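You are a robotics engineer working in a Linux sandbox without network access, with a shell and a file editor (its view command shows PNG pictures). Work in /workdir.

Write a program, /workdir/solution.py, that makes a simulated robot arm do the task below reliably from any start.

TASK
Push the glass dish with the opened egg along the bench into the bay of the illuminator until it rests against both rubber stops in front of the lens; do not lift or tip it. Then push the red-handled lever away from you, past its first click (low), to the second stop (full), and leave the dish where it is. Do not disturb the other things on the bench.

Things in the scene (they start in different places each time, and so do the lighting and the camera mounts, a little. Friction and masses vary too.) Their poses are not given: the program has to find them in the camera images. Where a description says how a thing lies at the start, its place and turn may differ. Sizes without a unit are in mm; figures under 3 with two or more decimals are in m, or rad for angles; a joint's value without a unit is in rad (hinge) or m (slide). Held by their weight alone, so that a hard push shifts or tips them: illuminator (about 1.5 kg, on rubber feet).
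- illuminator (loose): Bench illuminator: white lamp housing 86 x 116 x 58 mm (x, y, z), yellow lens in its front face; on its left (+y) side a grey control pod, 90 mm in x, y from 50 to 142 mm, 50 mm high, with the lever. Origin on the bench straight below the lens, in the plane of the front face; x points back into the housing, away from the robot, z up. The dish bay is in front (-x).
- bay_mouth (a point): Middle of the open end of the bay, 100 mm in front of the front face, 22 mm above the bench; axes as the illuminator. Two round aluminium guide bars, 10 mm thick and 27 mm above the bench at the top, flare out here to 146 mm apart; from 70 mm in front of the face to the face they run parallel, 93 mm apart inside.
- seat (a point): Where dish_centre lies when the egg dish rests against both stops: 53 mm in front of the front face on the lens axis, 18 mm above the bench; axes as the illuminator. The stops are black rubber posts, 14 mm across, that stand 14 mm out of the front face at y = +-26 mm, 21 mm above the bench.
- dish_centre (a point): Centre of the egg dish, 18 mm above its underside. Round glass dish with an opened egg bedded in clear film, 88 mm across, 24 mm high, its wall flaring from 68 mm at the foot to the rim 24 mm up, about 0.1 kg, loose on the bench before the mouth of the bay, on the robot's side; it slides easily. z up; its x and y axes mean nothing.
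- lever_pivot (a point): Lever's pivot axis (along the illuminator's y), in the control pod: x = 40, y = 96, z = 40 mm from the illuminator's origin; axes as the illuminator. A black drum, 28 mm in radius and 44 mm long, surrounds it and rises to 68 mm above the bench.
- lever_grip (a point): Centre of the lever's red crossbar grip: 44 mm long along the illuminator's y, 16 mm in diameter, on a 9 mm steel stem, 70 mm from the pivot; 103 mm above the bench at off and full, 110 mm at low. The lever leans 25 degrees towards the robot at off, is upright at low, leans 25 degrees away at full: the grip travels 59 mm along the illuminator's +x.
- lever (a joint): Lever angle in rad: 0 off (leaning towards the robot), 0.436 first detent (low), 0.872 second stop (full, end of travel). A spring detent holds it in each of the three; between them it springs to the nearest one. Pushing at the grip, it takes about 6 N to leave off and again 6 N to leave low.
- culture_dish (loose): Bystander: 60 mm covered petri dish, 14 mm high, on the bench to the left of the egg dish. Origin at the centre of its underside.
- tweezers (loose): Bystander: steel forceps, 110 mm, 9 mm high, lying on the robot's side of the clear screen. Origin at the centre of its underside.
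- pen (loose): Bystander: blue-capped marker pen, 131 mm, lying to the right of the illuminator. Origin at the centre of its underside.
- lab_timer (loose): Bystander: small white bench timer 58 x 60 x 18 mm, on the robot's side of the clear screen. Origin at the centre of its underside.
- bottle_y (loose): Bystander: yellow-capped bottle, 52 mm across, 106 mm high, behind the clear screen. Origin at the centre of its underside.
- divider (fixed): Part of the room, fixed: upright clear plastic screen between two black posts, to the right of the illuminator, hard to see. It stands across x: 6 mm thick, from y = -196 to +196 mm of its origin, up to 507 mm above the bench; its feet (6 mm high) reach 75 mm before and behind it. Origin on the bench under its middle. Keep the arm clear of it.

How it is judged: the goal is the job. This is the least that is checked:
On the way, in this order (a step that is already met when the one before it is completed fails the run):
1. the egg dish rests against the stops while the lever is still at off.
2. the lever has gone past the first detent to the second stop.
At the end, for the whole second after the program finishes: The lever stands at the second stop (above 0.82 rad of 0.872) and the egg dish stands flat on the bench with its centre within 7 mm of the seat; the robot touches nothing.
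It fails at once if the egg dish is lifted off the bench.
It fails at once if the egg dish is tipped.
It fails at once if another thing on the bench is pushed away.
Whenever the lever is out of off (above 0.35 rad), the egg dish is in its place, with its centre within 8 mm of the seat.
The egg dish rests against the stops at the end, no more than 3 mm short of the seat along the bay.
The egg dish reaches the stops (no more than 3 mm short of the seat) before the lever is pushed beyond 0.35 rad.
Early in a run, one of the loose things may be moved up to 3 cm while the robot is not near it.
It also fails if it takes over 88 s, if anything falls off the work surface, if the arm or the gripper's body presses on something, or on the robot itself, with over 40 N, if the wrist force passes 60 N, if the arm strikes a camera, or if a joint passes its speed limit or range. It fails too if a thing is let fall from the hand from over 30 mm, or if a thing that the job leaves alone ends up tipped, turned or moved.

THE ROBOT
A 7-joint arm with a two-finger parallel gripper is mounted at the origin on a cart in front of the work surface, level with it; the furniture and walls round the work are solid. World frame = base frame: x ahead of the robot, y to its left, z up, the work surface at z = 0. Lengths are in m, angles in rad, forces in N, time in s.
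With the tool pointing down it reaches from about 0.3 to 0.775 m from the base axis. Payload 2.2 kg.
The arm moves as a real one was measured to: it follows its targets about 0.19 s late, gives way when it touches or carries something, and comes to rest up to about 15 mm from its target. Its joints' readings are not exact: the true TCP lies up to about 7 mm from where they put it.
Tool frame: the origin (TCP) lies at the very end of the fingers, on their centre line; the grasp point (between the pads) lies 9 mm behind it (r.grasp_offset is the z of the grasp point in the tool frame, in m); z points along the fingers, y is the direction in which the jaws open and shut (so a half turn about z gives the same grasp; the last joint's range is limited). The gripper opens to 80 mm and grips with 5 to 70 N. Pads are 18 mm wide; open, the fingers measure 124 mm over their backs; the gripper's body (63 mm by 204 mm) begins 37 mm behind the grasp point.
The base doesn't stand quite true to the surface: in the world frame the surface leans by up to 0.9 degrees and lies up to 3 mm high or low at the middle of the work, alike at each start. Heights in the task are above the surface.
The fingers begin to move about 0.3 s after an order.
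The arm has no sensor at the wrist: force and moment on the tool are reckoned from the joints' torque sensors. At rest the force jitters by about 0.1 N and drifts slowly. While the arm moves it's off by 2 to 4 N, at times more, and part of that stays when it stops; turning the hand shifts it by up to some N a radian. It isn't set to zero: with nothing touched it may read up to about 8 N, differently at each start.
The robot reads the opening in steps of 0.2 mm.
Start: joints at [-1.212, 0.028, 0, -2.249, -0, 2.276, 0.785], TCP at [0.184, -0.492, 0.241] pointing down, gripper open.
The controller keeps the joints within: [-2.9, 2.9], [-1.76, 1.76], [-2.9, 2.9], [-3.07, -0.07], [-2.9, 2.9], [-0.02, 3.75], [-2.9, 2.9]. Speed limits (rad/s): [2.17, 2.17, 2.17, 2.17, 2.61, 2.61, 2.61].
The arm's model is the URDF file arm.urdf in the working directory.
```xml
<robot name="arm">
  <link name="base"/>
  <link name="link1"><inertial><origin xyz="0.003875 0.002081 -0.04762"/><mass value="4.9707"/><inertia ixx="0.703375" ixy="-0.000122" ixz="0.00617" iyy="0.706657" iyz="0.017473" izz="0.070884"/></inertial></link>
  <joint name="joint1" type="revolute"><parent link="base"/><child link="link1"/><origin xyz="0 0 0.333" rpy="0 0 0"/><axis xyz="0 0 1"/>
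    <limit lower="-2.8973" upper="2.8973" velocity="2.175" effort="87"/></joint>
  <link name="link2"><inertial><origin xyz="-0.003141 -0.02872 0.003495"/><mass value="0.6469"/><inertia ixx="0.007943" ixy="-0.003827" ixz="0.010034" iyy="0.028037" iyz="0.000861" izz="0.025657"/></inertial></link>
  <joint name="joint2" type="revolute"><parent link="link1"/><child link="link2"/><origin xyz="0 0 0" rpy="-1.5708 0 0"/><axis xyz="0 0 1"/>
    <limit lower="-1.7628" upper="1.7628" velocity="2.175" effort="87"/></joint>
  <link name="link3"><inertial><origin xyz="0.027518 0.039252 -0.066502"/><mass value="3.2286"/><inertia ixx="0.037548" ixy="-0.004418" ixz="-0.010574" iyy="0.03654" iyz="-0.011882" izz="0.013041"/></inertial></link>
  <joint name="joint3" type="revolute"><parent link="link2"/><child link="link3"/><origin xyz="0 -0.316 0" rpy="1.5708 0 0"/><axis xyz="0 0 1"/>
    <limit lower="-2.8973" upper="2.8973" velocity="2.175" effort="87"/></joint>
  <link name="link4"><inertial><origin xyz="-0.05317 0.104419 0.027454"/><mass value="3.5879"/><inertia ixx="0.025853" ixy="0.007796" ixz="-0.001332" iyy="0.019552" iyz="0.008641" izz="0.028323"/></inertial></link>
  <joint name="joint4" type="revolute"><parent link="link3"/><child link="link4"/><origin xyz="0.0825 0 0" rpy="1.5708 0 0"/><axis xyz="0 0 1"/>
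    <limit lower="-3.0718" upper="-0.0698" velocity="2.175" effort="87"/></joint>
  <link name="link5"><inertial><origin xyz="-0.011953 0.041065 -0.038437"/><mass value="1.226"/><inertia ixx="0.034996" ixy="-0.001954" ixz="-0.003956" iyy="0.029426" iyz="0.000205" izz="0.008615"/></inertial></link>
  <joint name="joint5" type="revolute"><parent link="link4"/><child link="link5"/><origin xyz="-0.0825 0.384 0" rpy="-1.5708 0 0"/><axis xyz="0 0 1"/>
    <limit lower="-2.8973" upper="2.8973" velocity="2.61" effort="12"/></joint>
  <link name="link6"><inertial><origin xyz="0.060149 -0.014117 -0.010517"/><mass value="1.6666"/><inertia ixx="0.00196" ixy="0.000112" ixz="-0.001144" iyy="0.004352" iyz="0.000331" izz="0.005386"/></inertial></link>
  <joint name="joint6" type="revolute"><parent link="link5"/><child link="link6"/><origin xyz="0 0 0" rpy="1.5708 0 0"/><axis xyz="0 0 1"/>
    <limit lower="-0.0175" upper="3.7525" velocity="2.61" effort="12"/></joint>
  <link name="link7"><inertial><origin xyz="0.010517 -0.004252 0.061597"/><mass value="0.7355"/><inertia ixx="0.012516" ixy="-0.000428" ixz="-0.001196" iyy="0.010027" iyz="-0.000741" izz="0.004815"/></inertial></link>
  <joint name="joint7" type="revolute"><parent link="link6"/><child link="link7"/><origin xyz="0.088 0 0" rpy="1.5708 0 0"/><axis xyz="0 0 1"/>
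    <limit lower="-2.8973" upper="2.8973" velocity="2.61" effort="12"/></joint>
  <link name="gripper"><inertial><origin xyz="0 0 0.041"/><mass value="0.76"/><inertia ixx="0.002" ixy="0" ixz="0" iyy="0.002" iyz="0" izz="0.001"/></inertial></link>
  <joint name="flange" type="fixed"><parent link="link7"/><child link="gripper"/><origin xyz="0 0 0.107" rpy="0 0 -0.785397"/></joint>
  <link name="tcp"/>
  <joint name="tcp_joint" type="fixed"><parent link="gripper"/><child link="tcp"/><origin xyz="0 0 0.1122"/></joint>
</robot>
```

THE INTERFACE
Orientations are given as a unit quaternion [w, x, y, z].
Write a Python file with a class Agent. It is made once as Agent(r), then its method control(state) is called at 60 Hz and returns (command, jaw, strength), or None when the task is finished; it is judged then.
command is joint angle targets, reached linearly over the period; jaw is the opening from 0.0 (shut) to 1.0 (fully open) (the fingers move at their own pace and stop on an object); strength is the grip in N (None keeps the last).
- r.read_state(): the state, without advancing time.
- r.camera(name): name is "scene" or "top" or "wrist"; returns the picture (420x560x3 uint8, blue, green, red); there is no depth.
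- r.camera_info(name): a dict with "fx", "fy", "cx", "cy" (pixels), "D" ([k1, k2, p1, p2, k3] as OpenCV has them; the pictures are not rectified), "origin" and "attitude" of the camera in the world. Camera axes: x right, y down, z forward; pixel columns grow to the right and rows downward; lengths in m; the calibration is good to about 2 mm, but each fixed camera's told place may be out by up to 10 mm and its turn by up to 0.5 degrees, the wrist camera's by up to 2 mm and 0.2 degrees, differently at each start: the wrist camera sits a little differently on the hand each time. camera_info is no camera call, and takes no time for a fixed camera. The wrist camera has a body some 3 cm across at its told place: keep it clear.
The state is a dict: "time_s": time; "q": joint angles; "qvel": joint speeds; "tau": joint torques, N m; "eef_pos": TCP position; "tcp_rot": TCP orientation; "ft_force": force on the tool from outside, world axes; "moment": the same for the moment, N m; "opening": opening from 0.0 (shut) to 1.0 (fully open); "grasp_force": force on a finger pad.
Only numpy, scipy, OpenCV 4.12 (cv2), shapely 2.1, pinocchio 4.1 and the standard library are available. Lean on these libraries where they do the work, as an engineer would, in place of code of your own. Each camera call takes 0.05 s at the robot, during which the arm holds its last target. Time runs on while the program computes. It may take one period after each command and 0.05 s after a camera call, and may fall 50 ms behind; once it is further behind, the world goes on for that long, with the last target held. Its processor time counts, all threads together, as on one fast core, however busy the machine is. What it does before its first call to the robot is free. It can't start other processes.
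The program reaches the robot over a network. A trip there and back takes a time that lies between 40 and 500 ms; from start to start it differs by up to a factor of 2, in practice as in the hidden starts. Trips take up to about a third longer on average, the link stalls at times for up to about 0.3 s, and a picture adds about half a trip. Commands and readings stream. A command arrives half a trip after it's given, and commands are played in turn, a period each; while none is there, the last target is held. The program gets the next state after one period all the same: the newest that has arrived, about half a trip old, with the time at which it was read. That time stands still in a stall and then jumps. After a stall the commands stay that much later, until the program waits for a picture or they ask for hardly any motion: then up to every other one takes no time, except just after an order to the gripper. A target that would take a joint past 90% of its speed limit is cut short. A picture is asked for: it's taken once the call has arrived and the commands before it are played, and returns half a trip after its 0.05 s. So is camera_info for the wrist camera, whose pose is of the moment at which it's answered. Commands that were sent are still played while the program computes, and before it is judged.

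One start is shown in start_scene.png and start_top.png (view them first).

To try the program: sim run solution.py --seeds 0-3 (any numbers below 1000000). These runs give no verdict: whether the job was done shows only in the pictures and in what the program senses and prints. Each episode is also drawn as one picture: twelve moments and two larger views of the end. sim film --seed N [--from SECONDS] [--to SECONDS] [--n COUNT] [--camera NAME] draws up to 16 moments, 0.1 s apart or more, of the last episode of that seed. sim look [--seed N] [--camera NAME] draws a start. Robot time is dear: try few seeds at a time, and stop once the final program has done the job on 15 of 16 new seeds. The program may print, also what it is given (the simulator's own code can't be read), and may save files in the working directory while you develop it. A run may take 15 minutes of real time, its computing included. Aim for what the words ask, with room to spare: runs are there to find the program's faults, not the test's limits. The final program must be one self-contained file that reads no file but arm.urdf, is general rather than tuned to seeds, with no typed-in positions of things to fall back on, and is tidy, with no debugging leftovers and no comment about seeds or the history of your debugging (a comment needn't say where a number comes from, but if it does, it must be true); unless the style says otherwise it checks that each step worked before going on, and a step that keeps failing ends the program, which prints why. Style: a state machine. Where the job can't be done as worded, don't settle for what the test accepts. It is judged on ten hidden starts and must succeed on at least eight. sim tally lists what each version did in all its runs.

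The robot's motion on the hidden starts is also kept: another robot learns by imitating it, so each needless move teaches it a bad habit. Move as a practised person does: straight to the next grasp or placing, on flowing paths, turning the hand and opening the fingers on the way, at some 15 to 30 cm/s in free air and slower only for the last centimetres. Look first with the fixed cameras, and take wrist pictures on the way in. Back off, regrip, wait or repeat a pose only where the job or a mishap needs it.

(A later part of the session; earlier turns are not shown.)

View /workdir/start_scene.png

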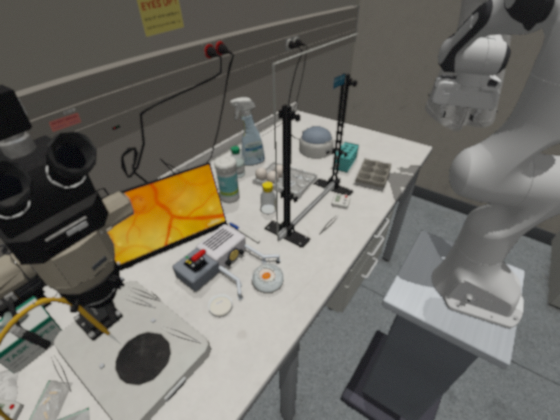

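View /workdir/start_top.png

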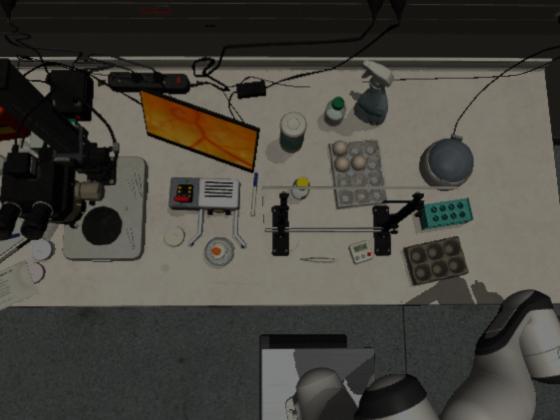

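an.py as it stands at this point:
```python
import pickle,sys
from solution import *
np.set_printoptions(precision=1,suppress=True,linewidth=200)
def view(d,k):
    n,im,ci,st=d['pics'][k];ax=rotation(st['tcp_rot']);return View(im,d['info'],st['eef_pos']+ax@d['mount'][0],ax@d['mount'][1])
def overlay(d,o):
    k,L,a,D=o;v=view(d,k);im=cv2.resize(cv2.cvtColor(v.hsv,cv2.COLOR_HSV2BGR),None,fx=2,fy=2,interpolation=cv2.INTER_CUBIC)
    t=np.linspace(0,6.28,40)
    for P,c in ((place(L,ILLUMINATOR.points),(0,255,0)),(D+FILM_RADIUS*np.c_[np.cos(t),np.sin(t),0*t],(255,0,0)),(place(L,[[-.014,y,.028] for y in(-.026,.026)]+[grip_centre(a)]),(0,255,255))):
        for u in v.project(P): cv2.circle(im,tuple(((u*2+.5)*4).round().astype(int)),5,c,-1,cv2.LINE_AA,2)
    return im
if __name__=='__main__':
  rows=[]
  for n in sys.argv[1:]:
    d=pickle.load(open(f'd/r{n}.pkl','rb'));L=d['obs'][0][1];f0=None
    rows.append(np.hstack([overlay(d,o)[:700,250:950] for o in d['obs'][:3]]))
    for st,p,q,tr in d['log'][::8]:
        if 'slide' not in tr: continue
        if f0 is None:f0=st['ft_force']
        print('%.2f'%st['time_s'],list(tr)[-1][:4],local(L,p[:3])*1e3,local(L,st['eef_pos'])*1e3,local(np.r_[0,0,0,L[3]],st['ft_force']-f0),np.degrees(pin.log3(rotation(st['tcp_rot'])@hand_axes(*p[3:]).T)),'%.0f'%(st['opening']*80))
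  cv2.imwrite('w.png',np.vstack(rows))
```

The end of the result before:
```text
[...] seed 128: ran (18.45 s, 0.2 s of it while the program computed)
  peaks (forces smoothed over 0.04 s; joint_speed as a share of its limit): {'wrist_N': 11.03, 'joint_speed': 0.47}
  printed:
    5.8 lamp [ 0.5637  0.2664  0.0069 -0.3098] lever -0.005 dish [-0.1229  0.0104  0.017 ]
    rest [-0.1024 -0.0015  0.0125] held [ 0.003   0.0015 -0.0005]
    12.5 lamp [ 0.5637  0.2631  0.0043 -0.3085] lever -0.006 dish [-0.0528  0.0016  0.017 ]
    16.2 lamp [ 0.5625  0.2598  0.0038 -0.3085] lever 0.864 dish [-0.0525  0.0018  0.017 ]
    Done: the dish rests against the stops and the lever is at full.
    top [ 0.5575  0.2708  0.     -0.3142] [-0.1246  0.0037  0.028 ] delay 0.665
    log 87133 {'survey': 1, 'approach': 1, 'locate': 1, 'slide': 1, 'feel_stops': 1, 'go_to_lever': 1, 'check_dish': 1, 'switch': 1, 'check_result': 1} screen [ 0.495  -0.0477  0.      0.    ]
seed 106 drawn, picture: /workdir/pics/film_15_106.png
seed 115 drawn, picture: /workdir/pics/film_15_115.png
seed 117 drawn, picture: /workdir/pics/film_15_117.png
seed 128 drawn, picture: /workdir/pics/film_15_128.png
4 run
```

```bash
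cd /workdir; python an.py 03688 62325 47874 87133 > an.txt; head -62 an.txt; cat > df.py <<'E'
from an import *
R=[]
for n in sys.argv[1:]:
    d=pickle.load(open(f'd/r{n}.pkl','rb'));a=d['pics'][0][1];b=d['pics'][-1][1]
    ci=d['pics'][0][2];u=View(a,ci,ci['origin'],rotation(ci['attitude'])).project(d['obs'][0][1][:3]).astype(int)
    c=lambda im:cv2.resize(im[u[1]-50:u[1]+70,u[0]-70:u[0]+60],None,fx=3.5,fy=3.5,interpolation=cv2.INTER_CUBIC)
    R.append(np.vstack([cv2.convertScaleAbs(c(b),alpha=1.5),np.clip(128+3*(c(b).astype(int)-c(a)),0,255).astype(np.uint8)]))
cv2.imwrite('t.png',np.hstack(R))
E
python df.py 03688 62325 47874 87133; sim film --seed 117 --from 13.3 --to 15.6 --n 12 --camera wrist
```

View /workdir/t.png

```text
5.92 slid [-140.3    5.8  220.9] [-141.7    7.4  218.4] [0. 0. 0.] [ 0.2 -0.1  0.2] 30
6.04 slid [-141.     5.5  218.4] [-141.7    7.4  218.4] [ 0.  -0.   0.2] [ 0.3 -0.4  0.1] 30
6.15 slid [-144.6    3.8  205.2] [-141.7    7.4  218.4] [ 0.1 -0.   0.2] [ 1.2 -1.8 -0.1] 30
6.28 slid [-151.8    0.6  178.6] [-141.7    7.4  218.4] [0.2 0.2 0.1] [ 2.8 -4.5 -0.7] 30
6.31 slid [-161.3   -3.7  143.8] [-141.7    7.4  218.4] [0.  0.1 0.1] [ 5.  -8.1 -1.4] 30
6.44 slid [-170.9   -8.1  108.1] [-141.7    7.4  218.4] [ 0.2  0.1 -0. ] [  7.3 -11.8  -2.1] 30
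6.72 slid [-179.   -11.9   75. ] [-142.6    7.1  214.9] [0.5 1.6 1.2] [  9.1 -14.5  -2.5] 30
6.83 slid [-183.   -14.1   48.7] [-146.4    6.4  202.8] [1.5 3.1 1.6] [  9.5 -14.9  -2.5] 30
6.97 slid [-182.5  -14.7   30. ] [-154.4    2.5  176.6] [2.7 2.  2.4] [  8.1 -12.7  -2. ] 30
7.08 slid [-178.6  -14.6   18.4] [-163.    -2.1  148.7] [0.5 2.2 1.3] [ 6.3 -9.8 -1.5] 30
7.24 slid [-172.6  -14.1   12.9] [-175.    -8.4  104.1] [1.4 1.7 0.4] [ 3.4 -5.3 -0.7] 30
7.35 slid [-165.2  -12.9   12. ] [-179.9  -11.4   77.7] [ 1.   2.4 -0.7] [ 1.9 -3.  -0.1] 30
7.46 slid [-157.7  -10.5   12. ] [-182.1  -13.5   55.2] [1.4 1.7 0.1] [ 1.  -1.5  0.7] 30
7.63 slid [-150.4   -7.2   12. ] [-180.9  -14.6   28.6] [ 1.   0.8 -0.3] [ 0.4 -0.6  1.8] 30
7.76 slid [-143.    -4.3   12. ] [-177.6  -14.6   17.1] [1.7 1.1 0.3] [ 0.2 -0.3  2.6] 30
7.92 slid [-135.4   -2.1   12. ] [-170.7  -14.6   11.1] [0.8 1.  0.3] [ 0.1 -0.2  2.9] 30
8.05 slid [-127.5   -0.7   12. ] [-163.4  -14.5   10.5] [-0.5  1.2  0. ] [ 0.1 -0.2  2.6] 30
8.18 slid [-119.6   -0.1   12. ] [-156.8  -13.2   11.3] [ 0.1  0.2 -0.8] [0.  0.  1.5] 30
8.31 slid [-112.4   -0.    12. ] [-149.5   -8.3   12.1] [ 0.7  0.5 -0.2] [0.1 0.  0.6] 30
8.43 slid [-106.9    0.    12. ] [-142.8   -3.8   12.4] [-0.2  1.7 -0.5] [0.1 0.  0. ] 30
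8.45 slid [-103.    0.   12.] [-141.9   -3.3   12.4] [-0.6  1.3  0.1] [ 0.1  0.  -0. ] 30
8.58 slid [-100.7    0.    12. ] [-134.5   -0.8   12.5] [-1.4  0.1 -0.9] [ 0.1  0.  -0.2] 30
8.81 slid [-99.5   0.   12. ] [-121.3    0.2   12.5] [-1.7  0.5 -0.7] [ 0.1  0.  -0.3] 30
8.94 slid [-99.4   0.   12. ] [-113.8    0.4   12.6] [ 0.2  0.6 -1.1] [ 0.1  0.  -0.3] 30
9.08 feel [-99.4   0.   12. ] [-107.4    0.5   12.6] [-1.4  1.3  0.1] [ 0.1 -0.  -0.3] 30
9.24 feel [-99.4   0.   12. ] [-102.6    0.7   12.5] [-0.4  0.9  0.3] [ 0.1 -0.  -0.3] 30
9.36 feel [-99.4   0.   12. ] [-101.8    0.6   12.3] [-2.1  1.4  2.2] [ 0.   0.1 -0.3] 30
9.49 feel [-99.4   0.   12. ] [-101.9    0.6   12.3] [-2.3  1.3  2.1] [-0.   0.1 -0.3] 30
9.63 feel [-99.4   0.   12. ] [-101.9    0.6   12.3] [-2.3  1.3  2. ] [-0.   0.1 -0.3] 30
9.78 go_t [-99.4   0.   12. ] [-101.9    0.6   12.3] [-2.4  1.4  2. ] [-0.   0.1 -0.3] 30
9.92 go_t [-100.7    0.    12. ] [-101.9    0.6   12.3] [-2.1  1.3  2.1] [-0.   0.1 -0.3] 30
10.04 go_t [-104.7    0.    12.2] [-101.9    0.6   12.3] [-2.   1.2  2.1] [-0.   0.1 -0.3] 30
10.12 go_t [-110.3    0.    16.4] [-101.9    0.6   12.3] [-2.1  1.1  2. ] [-0.   0.1 -0.3] 30
10.32 go_t [-114.1    0.1   30. ] [-101.9    0.6   12.3] [-2.   1.1  2.1] [-0.   0.2 -0.3] 30
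10.34 go_t [-112.7    2.8   49.7] [-101.9    0.6   12.3] [-2.2  1.3  2.1] [-0.2  0.4 -0.3] 30
10.57 go_t [-103.7   12.    65.4] [-101.9    0.6   12.2] [-1.3  1.3  1.8] [-0.7  1.4 -0.3] 30
10.70 go_t [-88.3  27.8  73.3] [-104.4    0.5   11.5] [ 2.4  0.8 -0.8] [-1.8  3.2 -0.3] 30
10.85 go_t [-70.1  46.6  77.8] [-109.7    0.3   13.2] [ 3.1  0.8 -1.6] [-3.   5.2 -0.3] 30
10.94 go_t [-51.8  65.4  82.2] [-112.     0.2   17.4] [ 0.9  0.4 -2.5] [-4.   7.  -0.3] 30
11.05 go_t [-35.6  82.   86. ] [-113.8    0.3   27.3] [-0.6  0.7 -1.6] [-5.   8.8 -0.3] 30
11.18 go_t [-25.6  92.3  88.4] [-109.7    3.3   46.8] [ 0.3 -0.1 -1.7] [-5.3  9.4 -0.4] 27
11.31 go_t [-22.2  95.8  89.2] [-99.9  11.9  64.8] [-0.4 -0.4 -0.5] [-4.8  8.3 -0.3] 19
11.44 chec [-22.   96.   89.3] [-84.3  28.2  76.5] [ 0.6 -0.6 -0.9] [-3.8  6.4 -0.3] 18
11.64 chec [-22.   96.   89.3] [-57.9  58.1  84.9] [ 0.5 -0.3 -0.6] [-1.9  3.4 -0.2] 18
12.47 swit [-22.   96.   89.3] [-21.   96.1  90. ] [ 0.5  1.2 -0.5] [ 0.  -0.1 -0.1] 18
12.69 swit [-21.   95.8  89.3] [-20.9  96.1  90. ] [ 0.5  1.1 -0.4] [ 0.  -0.1 -0.1] 18
12.80 swit [-17.4  95.2  89.4] [-21.   96.1  90. ] [ 0.6  1.2 -0.3] [ 0.  -0.1 -0.2] 18
12.97 swit [-10.9  94.3  89.5] [-21.   96.1  90. ] [ 0.5  1.2 -0.5] [ 0.  -0.1 -0.3] 18
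13.09 swit [-3.  93.8 89.6] [-21.   96.1  90. ] [ 0.6  1.  -0.3] [ 0.  -0.1 -0.4] 18
13.21 swit [ 5.  93.7 89.7] [-20.9  96.1  90. ] [ 0.7  1.  -0.5] [ 0.  -0.1 -0.4] 18
13.33 swit [13.  93.7 89.9] [-19.7  96.3  90.3] [ 0.5  0.5 -0.8] [ 0.1 -0.2 -0.4] 18
13.48 swit [21.  93.7 90. ] [-15.   96.4  90.8] [-0.6  1.3  0.3] [ 0.2 -0.3 -0.1] 18
13.62 swit [29.  93.8 90.1] [-8.9 95.5 90.8] [-1.7  1.8 -0.6] [ 0.  -0.1  0. ] 18
13.76 swit [37.  93.8 90.3] [-1.2 94.2 91.2] [-6.4  2.9  4.6] [-0.1  0.   0. ] 18
13.88 swit [44.7 93.9 90.4] [ 1.3 94.  92.4] [-8.5  2.3  3.8] [-0.5  0.4  0. ] 18
14.01 swit [50.6 93.9 90.5] [ 4.2 94.  93.7] [-10.3   1.9   5.1] [-0.7  0.6 -0. ] 18
14.14 swit [53.5 93.9 90.6] [11.8 93.9 96.5] [-1.4  1.1 -1.5] [-0.6  0.4 -0. ] 18
14.27 swit [54.  93.9 90.6] [25.6 93.2 97. ] [-0.9  1.3 -0.9] [-0.1 -0.1  0. ] 18
14.41 swit [53.7 93.9 90.6] [34.3 92.6 94.4] [-6.7  1.2  5.6] [-0.4  0.2  0. ] 18
14.53 swit [50.6 93.9 91.3] [39.4 92.5 94.1] [-3.2  1.1  1.2] [-0.5  0.3  0. ] 18
14.61 swit [42.6 93.8 97.6] [43.5 92.5 93.8] [ 0.   1.3 -0. ] [-0.4  0.2  0. ] 18
14.76 swit [ 30.8  93.8 112.2] [51.6 92.3 92.7] [ 1.1 -0.2 -0.6] [-0.1 -0.1  0. ] 18
picture: /workdir/pics/part_0_117.png
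```

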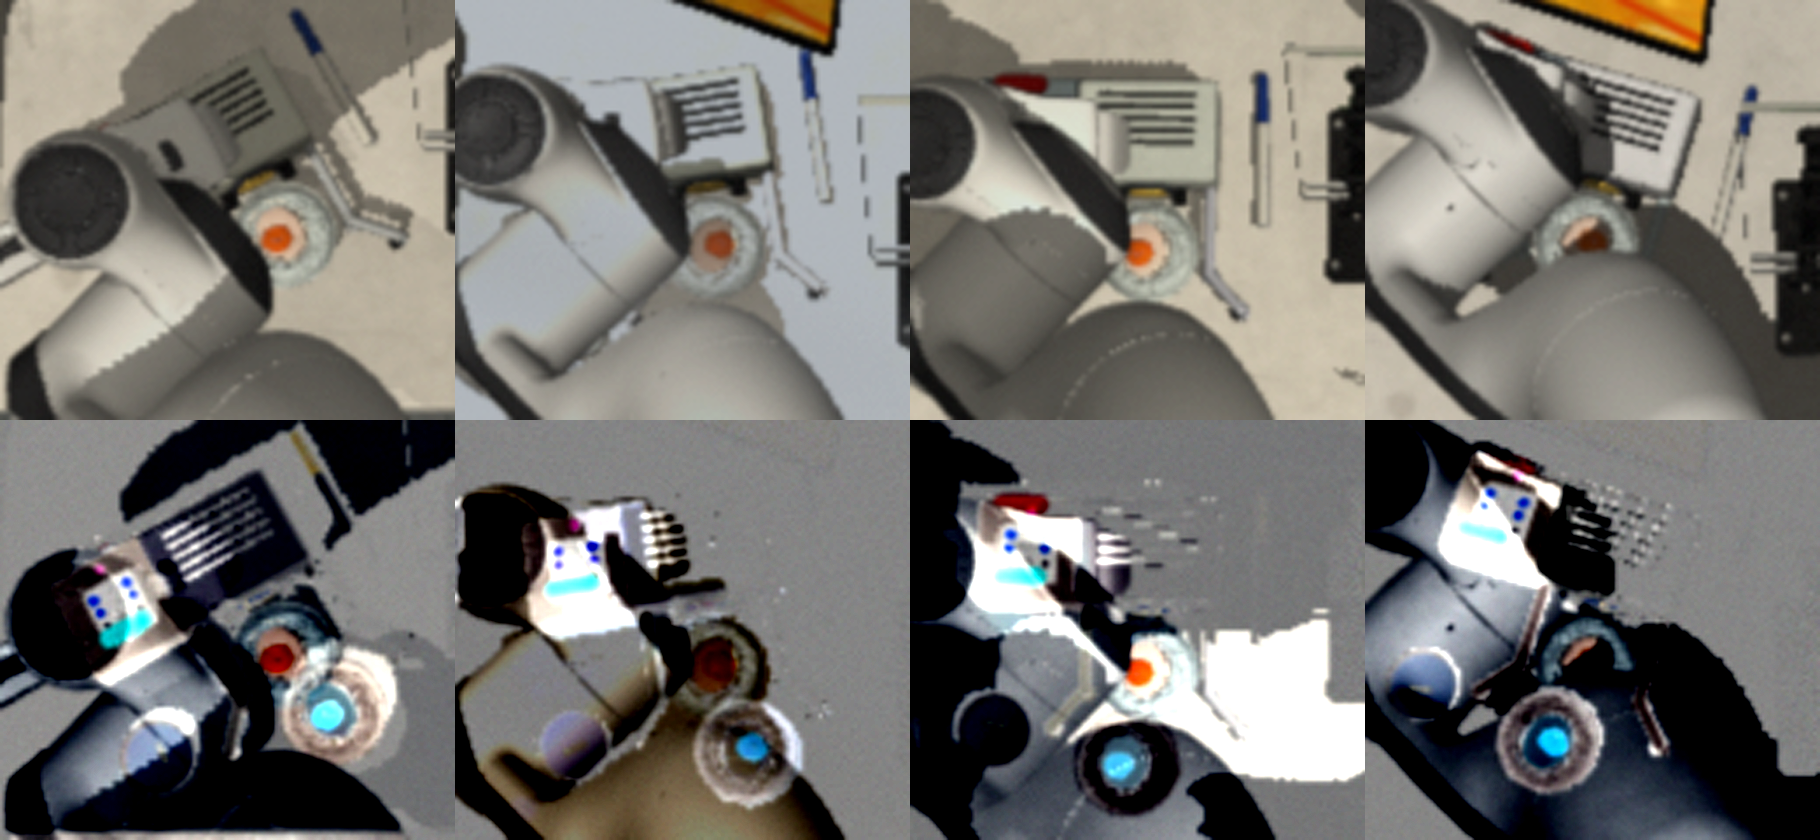

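View /workdir/pics/part_0_117.png

```bash
cd /workdir; cat > lv.py <<'E'
from an import *
for n in sys.argv[1:]:
    d=pickle.load(open(f'd/r{n}.pkl','rb'));L=d['obs'][1][1];f0=None;last=0
    for st,p,q,tr in d['log']:
        if 'switch' not in tr: continue
        x=local(L,st['eef_pos'])*1e3
        if x[0]<-7: f0=st['ft_force'];continue
        if st['time_s']-last>.045: last=st['time_s'];print('%.2f'%last,x,local(np.r_[0,0,0,L[3]],st['ft_force']-f0))
E
python lv.py 47874
```

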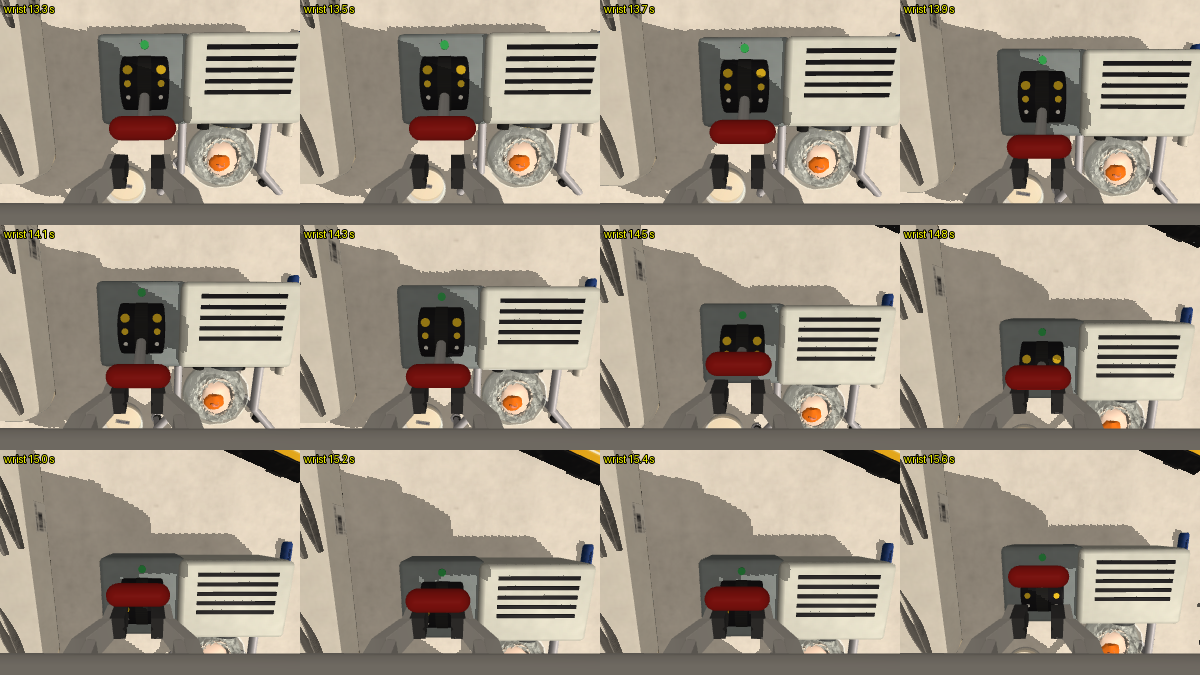

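```text
13.93 [-6.3 95.4 91.1] [-0.  -0.6 -0.2]
13.98 [-3.4 94.9 91.2] [-3.3 -0.6  2.6]
14.08 [-0.9 94.9 92.1] [-7.2 -3.3  2.4]
14.13 [-0.3 94.9 92.4] [-9.  -2.9  4.4]
14.18 [ 0.4 94.9 92.6] [-9.6 -3.6  4.7]
14.23 [ 1.4 94.8 93.1] [-9.1 -1.8  3.4]
14.28 [ 2.9 94.8 93.8] [-9.2 -2.   3.5]
14.33 [ 4.8 94.8 94.6] [-8.1 -2.5  3.7]
14.41 [ 9.7 94.8 96. ] [-1.4 -3.  -0.4]
14.46 [14.9 95.  96.6] [-0.7 -1.3 -0.6]
14.51 [20.9 94.8 96.5] [ 0.4 -1.7 -0.2]
14.57 [27.2 94.3 95.6] [-5.  -0.9  2.4]
14.62 [30.9 94.3 94.8] [-5.7 -1.3  2.9]
14.67 [33.4 94.3 94.3] [-5.9 -1.6  3.1]
14.82 [39.3 94.2 93.9] [-2.5 -1.7 -0.2]
14.88 [42.6 94.2 93.6] [-0.8 -0.2 -0.5]
14.93 [45.8 94.1 93.3] [ 0.9 -1.5  0.8]
14.97 [48.7 94.  92.8] [ 1.2 -0.6 -0.6]
15.03 [50.9 93.8 92.3] [ 1.5 -1.9 -0.9]
15.07 [52.4 93.7 91.8] [ 1.1 -1.5 -0.3]
15.12 [53.2 93.7 91.3] [ 1.  -0.4  0. ]
15.18 [53.5 93.8 90.9] [ 1.  -0.4  0.3]
15.23 [53.5 93.8 90.7] [ 1.1 -0.  -0.1]
15.28 [53.5 93.8 90.7] [1.3 0.  0.4]
15.33 [53.4 93.8 90.6] [ 1.5 -0.2  0.2]
15.38 [52.8 93.7 90.5] [ 2.2 -0.4 -0. ]
15.43 [51.1 93.1 90.6] [ 1.8 -1.2 -0.6]
15.48 [48.6 92.6 91.6] [ 2.9  0.3 -1.7]
15.53 [45.3 92.7 93.7] [ 3.2 -1.  -1.6]
15.58 [41.3 93.5 97.3] [ 3.6 -2.  -2.5]
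```

```bash
cd /workdir; sim run dbg.py --seeds 200-207 | grep -v drawn | cut -c1-200 | sed "s/'survey': 1, 'approach': 1, 'locate': 1, 'slide': 1, 'feel_stops': 1, 'go_to_lever': 1, 'check_dish': 1, 'switch': 1, 'check_result': 1/clean/"; sim tally
```

```text
seed 200: ran (17.97 s, 0.23 s of it while the program computed)
  peaks (forces smoothed over 0.04 s; joint_speed as a share of its limit): {'wrist_N': 11.12, 'joint_speed': 0.56}
  printed:
    5.3 lamp [0.5118 0.2924 0.0032 0.2222] lever -0.006 dish [-0.1141 -0.0134  0.017 ]
    rest [-0.102  -0.0007  0.0128] held [ 0.0026  0.0007 -0.0008]
    12.0 lamp [0.5148 0.2894 0.0036 0.2263] lever 0.002 dish [-0.053   0.0044  0.017 ]
    15.8 lamp [0.5147 0.2879 0.0039 0.2247] lever 0.865 dish [-0.0519  0.0031  0.017 ]
    Done: the dish rests against the stops and the lever is at full.
    top [0.5049 0.2833 0.     0.2094] [-0.1151 -0.0069  0.028 ] delay 0.6566000000000001
    log 41381 {clean} screen [ 0.4899 -0.0447  0.      0.    ]
seed 201: ran (18.36 s, 0.23 s of it while the program computed)
  peaks (forces smoothed over 0.04 s; joint_speed as a share of its limit): {'wrist_N': 10.76, 'joint_speed': 0.56}
  printed:
    5.0 lamp [0.5678 0.2558 0.0021 0.1188] lever 0.022 dish [-0.1224 -0.0044  0.017 ]
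    rest [-0.0957  0.0218  0.0131] held [ 0.0014  0.0003 -0.0011]
    rest [-0.095   0.0221  0.0131] held [ 0.0048 -0.     -0.0011]
    12.8 lamp [0.5696 0.254  0.0038 0.125 ] lever 0.002 dish [-0.0536 -0.0026  0.017 ]
    16.3 lamp [0.5698 0.2527 0.0043 0.1197] lever 0.863 dish [-0.0531 -0.0014  0.017 ]
    Done: the dish rests against the stops and the lever is at full.
    top [0.5645 0.2632 0.     0.1047] [-0.128  -0.0092  0.028 ] delay 0.515
    log 21677 {'survey': 1, 'approach': 1, 'locate': 1, 'slide': 1, 'feel_stops': 2, 'go_to_lever': 1, 'check_dish': 1, 'switch': 1, 'check_result': 1} screen [ 0.49   -0.0453  0.      0.    ]
seed 202: ran (18.61 s, 0.16 s of it while the program computed)
  peaks (forces smoothed over 0.04 s; joint_speed as a share of its limit): {'wrist_N': 11.21, 'joint_speed': 0.56}
  printed:
    5.3 lamp [0.4836 0.2966 0.0031 0.127 ] lever -0.004 dish [-0.1301  0.0099  0.017 ]
    rest [-0.1005 -0.0008  0.0123] held [ 0.0011  0.0008 -0.0003]
    rest [-0.1    -0.001   0.0124] held [ 0.0046  0.001  -0.0004]
    13.0 lamp [0.4854 0.2945 0.0039 0.1308] lever 0.007 dish [-0.052   0.0019  0.017 ]
    16.5 lamp [0.4857 0.2929 0.0039 0.1264] lever 0.867 dish [-0.0514  0.0045  0.017 ]
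    Done: the dish rests against the stops and the lever is at full.
    top [0.4903 0.2932 0.     0.1047] [-0.1293  0.0028  0.028 ] delay 0.5150000000000001
    log 14735 {'survey': 1, 'approach': 1, 'locate': 1, 'slide': 1, 'feel_stops': 2, 'go_to_lever': 1, 'check_dish': 1, 'switch': 1, 'check_result': 1} screen [ 0.4903 -0.0443  0.      0.    ]
seed 203: ran (18.77 s, 0.25 s of it while the program computed)
  peaks (forces smoothed over 0.04 s; joint_speed as a share of its limit): {'wrist_N': 10.73, 'joint_speed': 0.53}
  printed:
    5.9 lamp [ 0.533   0.2873  0.0028 -0.1402] lever -0.008 dish [-0.1232 -0.015   0.017 ]
    rest [-0.1029 -0.0013  0.0132] held [ 0.0035  0.0013 -0.0012]
    12.6 lamp [ 0.5319  0.2849  0.0024 -0.1352] lever -0.002 dish [-0.0528  0.0018  0.017 ]
    16.3 lamp [ 0.5314  0.2813  0.0014 -0.1406] lever 0.867 dish [-0.0526  0.0019  0.017 ]
    Done: the dish rests against the stops and the lever is at full.
    top [ 0.5251  0.3037  0.     -0.1396] [-0.1262 -0.0076  0.028 ] delay 0.615
    log 68196 {clean} screen [ 0.4946 -0.0448  0.      0.    ]
seed 204: ran (17.85 s, 0.18 s of it while the program computed)
  peaks (forces smoothed over 0.04 s; joint_speed as a share of its limit): {'wrist_N': 10.84, 'joint_speed': 0.54}
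  printed:
    5.4 lamp [ 0.5662  0.3076  0.0032 -0.0073] lever -0.008 dish [-0.1328 -0.0092  0.017 ]
    rest [-0.1024 -0.0012  0.0132] held [ 0.003   0.0012 -0.0012]
    12.1 lamp [ 0.5673  0.3049  0.0042 -0.0031] lever 0.003 dish [-0.052   0.0019  0.017 ]
    15.7 lamp [ 0.5663  0.3023  0.0032 -0.0059] lever 0.866 dish [-0.0556  0.0036  0.017 ]
    Done: the dish rests against the stops and the lever is at full.
    top [ 0.571   0.3013  0.     -0.0349] [-0.1359 -0.0173  0.028 ] delay 0.615
    log 18635 {clean} screen [ 0.494  -0.0447  0.      0.    ]
seed 205: ran (17.42 s, 0.32 s of it while the program computed)
  peaks (forces smoothed over 0.04 s; joint_speed as a share of its limit): {'wrist_N': 11.1, 'joint_speed': 0.54}
  printed:
    5.4 lamp [ 0.4909  0.29    0.0054 -0.0936] lever -0.006 dish [-0.1172  0.0011  0.017 ]
    rest [-0.1035 -0.0013  0.0125] held [ 0.0042  0.0013 -0.0005]
    11.6 lamp [ 0.4915  0.2878  0.0049 -0.091 ] lever -0.002 dish [-0.0531  0.0016  0.017 ]
    15.3 lamp [ 0.4907  0.2848  0.0044 -0.0921] lever 0.865 dish [-0.053   0.0034  0.017 ]
    Done: the dish rests against the stops and the lever is at full.
    top [ 0.4877  0.2928  0.     -0.1047] [-0.1176  0.0046  0.028 ] delay 0.4817
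    log 85512 {clean} screen [ 0.4952 -0.0457  0.      0.    ]
seed 206: ran (18.65 s, 0.18 s of it while the program computed)
  peaks (forces smoothed over 0.04 s; joint_speed as a share of its limit): {'wrist_N': 10.72, 'joint_speed': 0.53}
  printed:
    5.7 lamp [0.5222 0.3172 0.0045 0.0327] lever -0.007 dish [-0.1302  0.0144  0.017 ]
    rest [-0.1023 -0.0013  0.0129] held [ 0.003   0.0013 -0.0009]
    12.5 lamp [0.5239 0.3143 0.004  0.0371] lever 0.001 dish [-0.0528  0.0038  0.017 ]
    16.2 lamp [0.5231 0.3111 0.0031 0.0327] lever 0.864 dish [-0.052   0.0036  0.017 ]
    Done: the dish rests against the stops and the lever is at full.
    top [0.512  0.3148 0.     0.    ] [-0.1251  0.0044  0.028 ] delay 0.6066
    log 41051 {clean} screen [ 0.495  -0.0447  0.      0.    ]
seed 207: ran (16.6 s, 0.12 s of it while the program computed)
  peaks (forces smoothed over 0.04 s; joint_speed as a share of its limit): {'wrist_N': 10.78, 'joint_speed': 0.55}
  printed:
    5.1 lamp [ 0.5635  0.2647  0.0051 -0.1662] lever -0.006 dish [-0.116  -0.0066  0.017 ]
    rest [-0.1036 -0.0012  0.0131] held [ 0.0042  0.0012 -0.0011]
    11.2 lamp [ 0.5639  0.2615  0.0046 -0.164 ] lever -0.003 dish [-0.0538  0.0043  0.017 ]
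    14.6 lamp [ 0.5637  0.2593  0.004  -0.1685] lever 0.865 dish [-0.0535  0.0042  0.017 ]
    Done: the dish rests against the stops and the lever is at full.
    top [ 0.5495  0.2614  0.     -0.1745] [-0.1226 -0.0099  0.028 ] delay 0.44
    log 56202 {clean} screen [ 0.4945 -0.0456  0.      0.    ]
8 run
version 1, probe.py: 6 runs, on seeds 0-5; peak wrist force 0 N, highest fall 0 mm, largest shift of a thing to be left alone 0 mm
version 2, probe2.py: 3 runs, on seeds 0,4-5; peak wrist force 3 N, highest fall 0 mm, largest shift of a thing to be left alone 0 mm
version 3, dbg.py: 2 runs, on seeds 101,120; peak wrist force 11 N, highest fall 0 mm, largest shift of a thing to be left alone 0 mm
version 4, dbg.py: 12 runs, on seeds 106,115,117,128,200-207; peak wrist force 11 N, highest fall 0 mm, largest shift of a thing to be left alone 0 mm
The program as it stands hasn't run.
```

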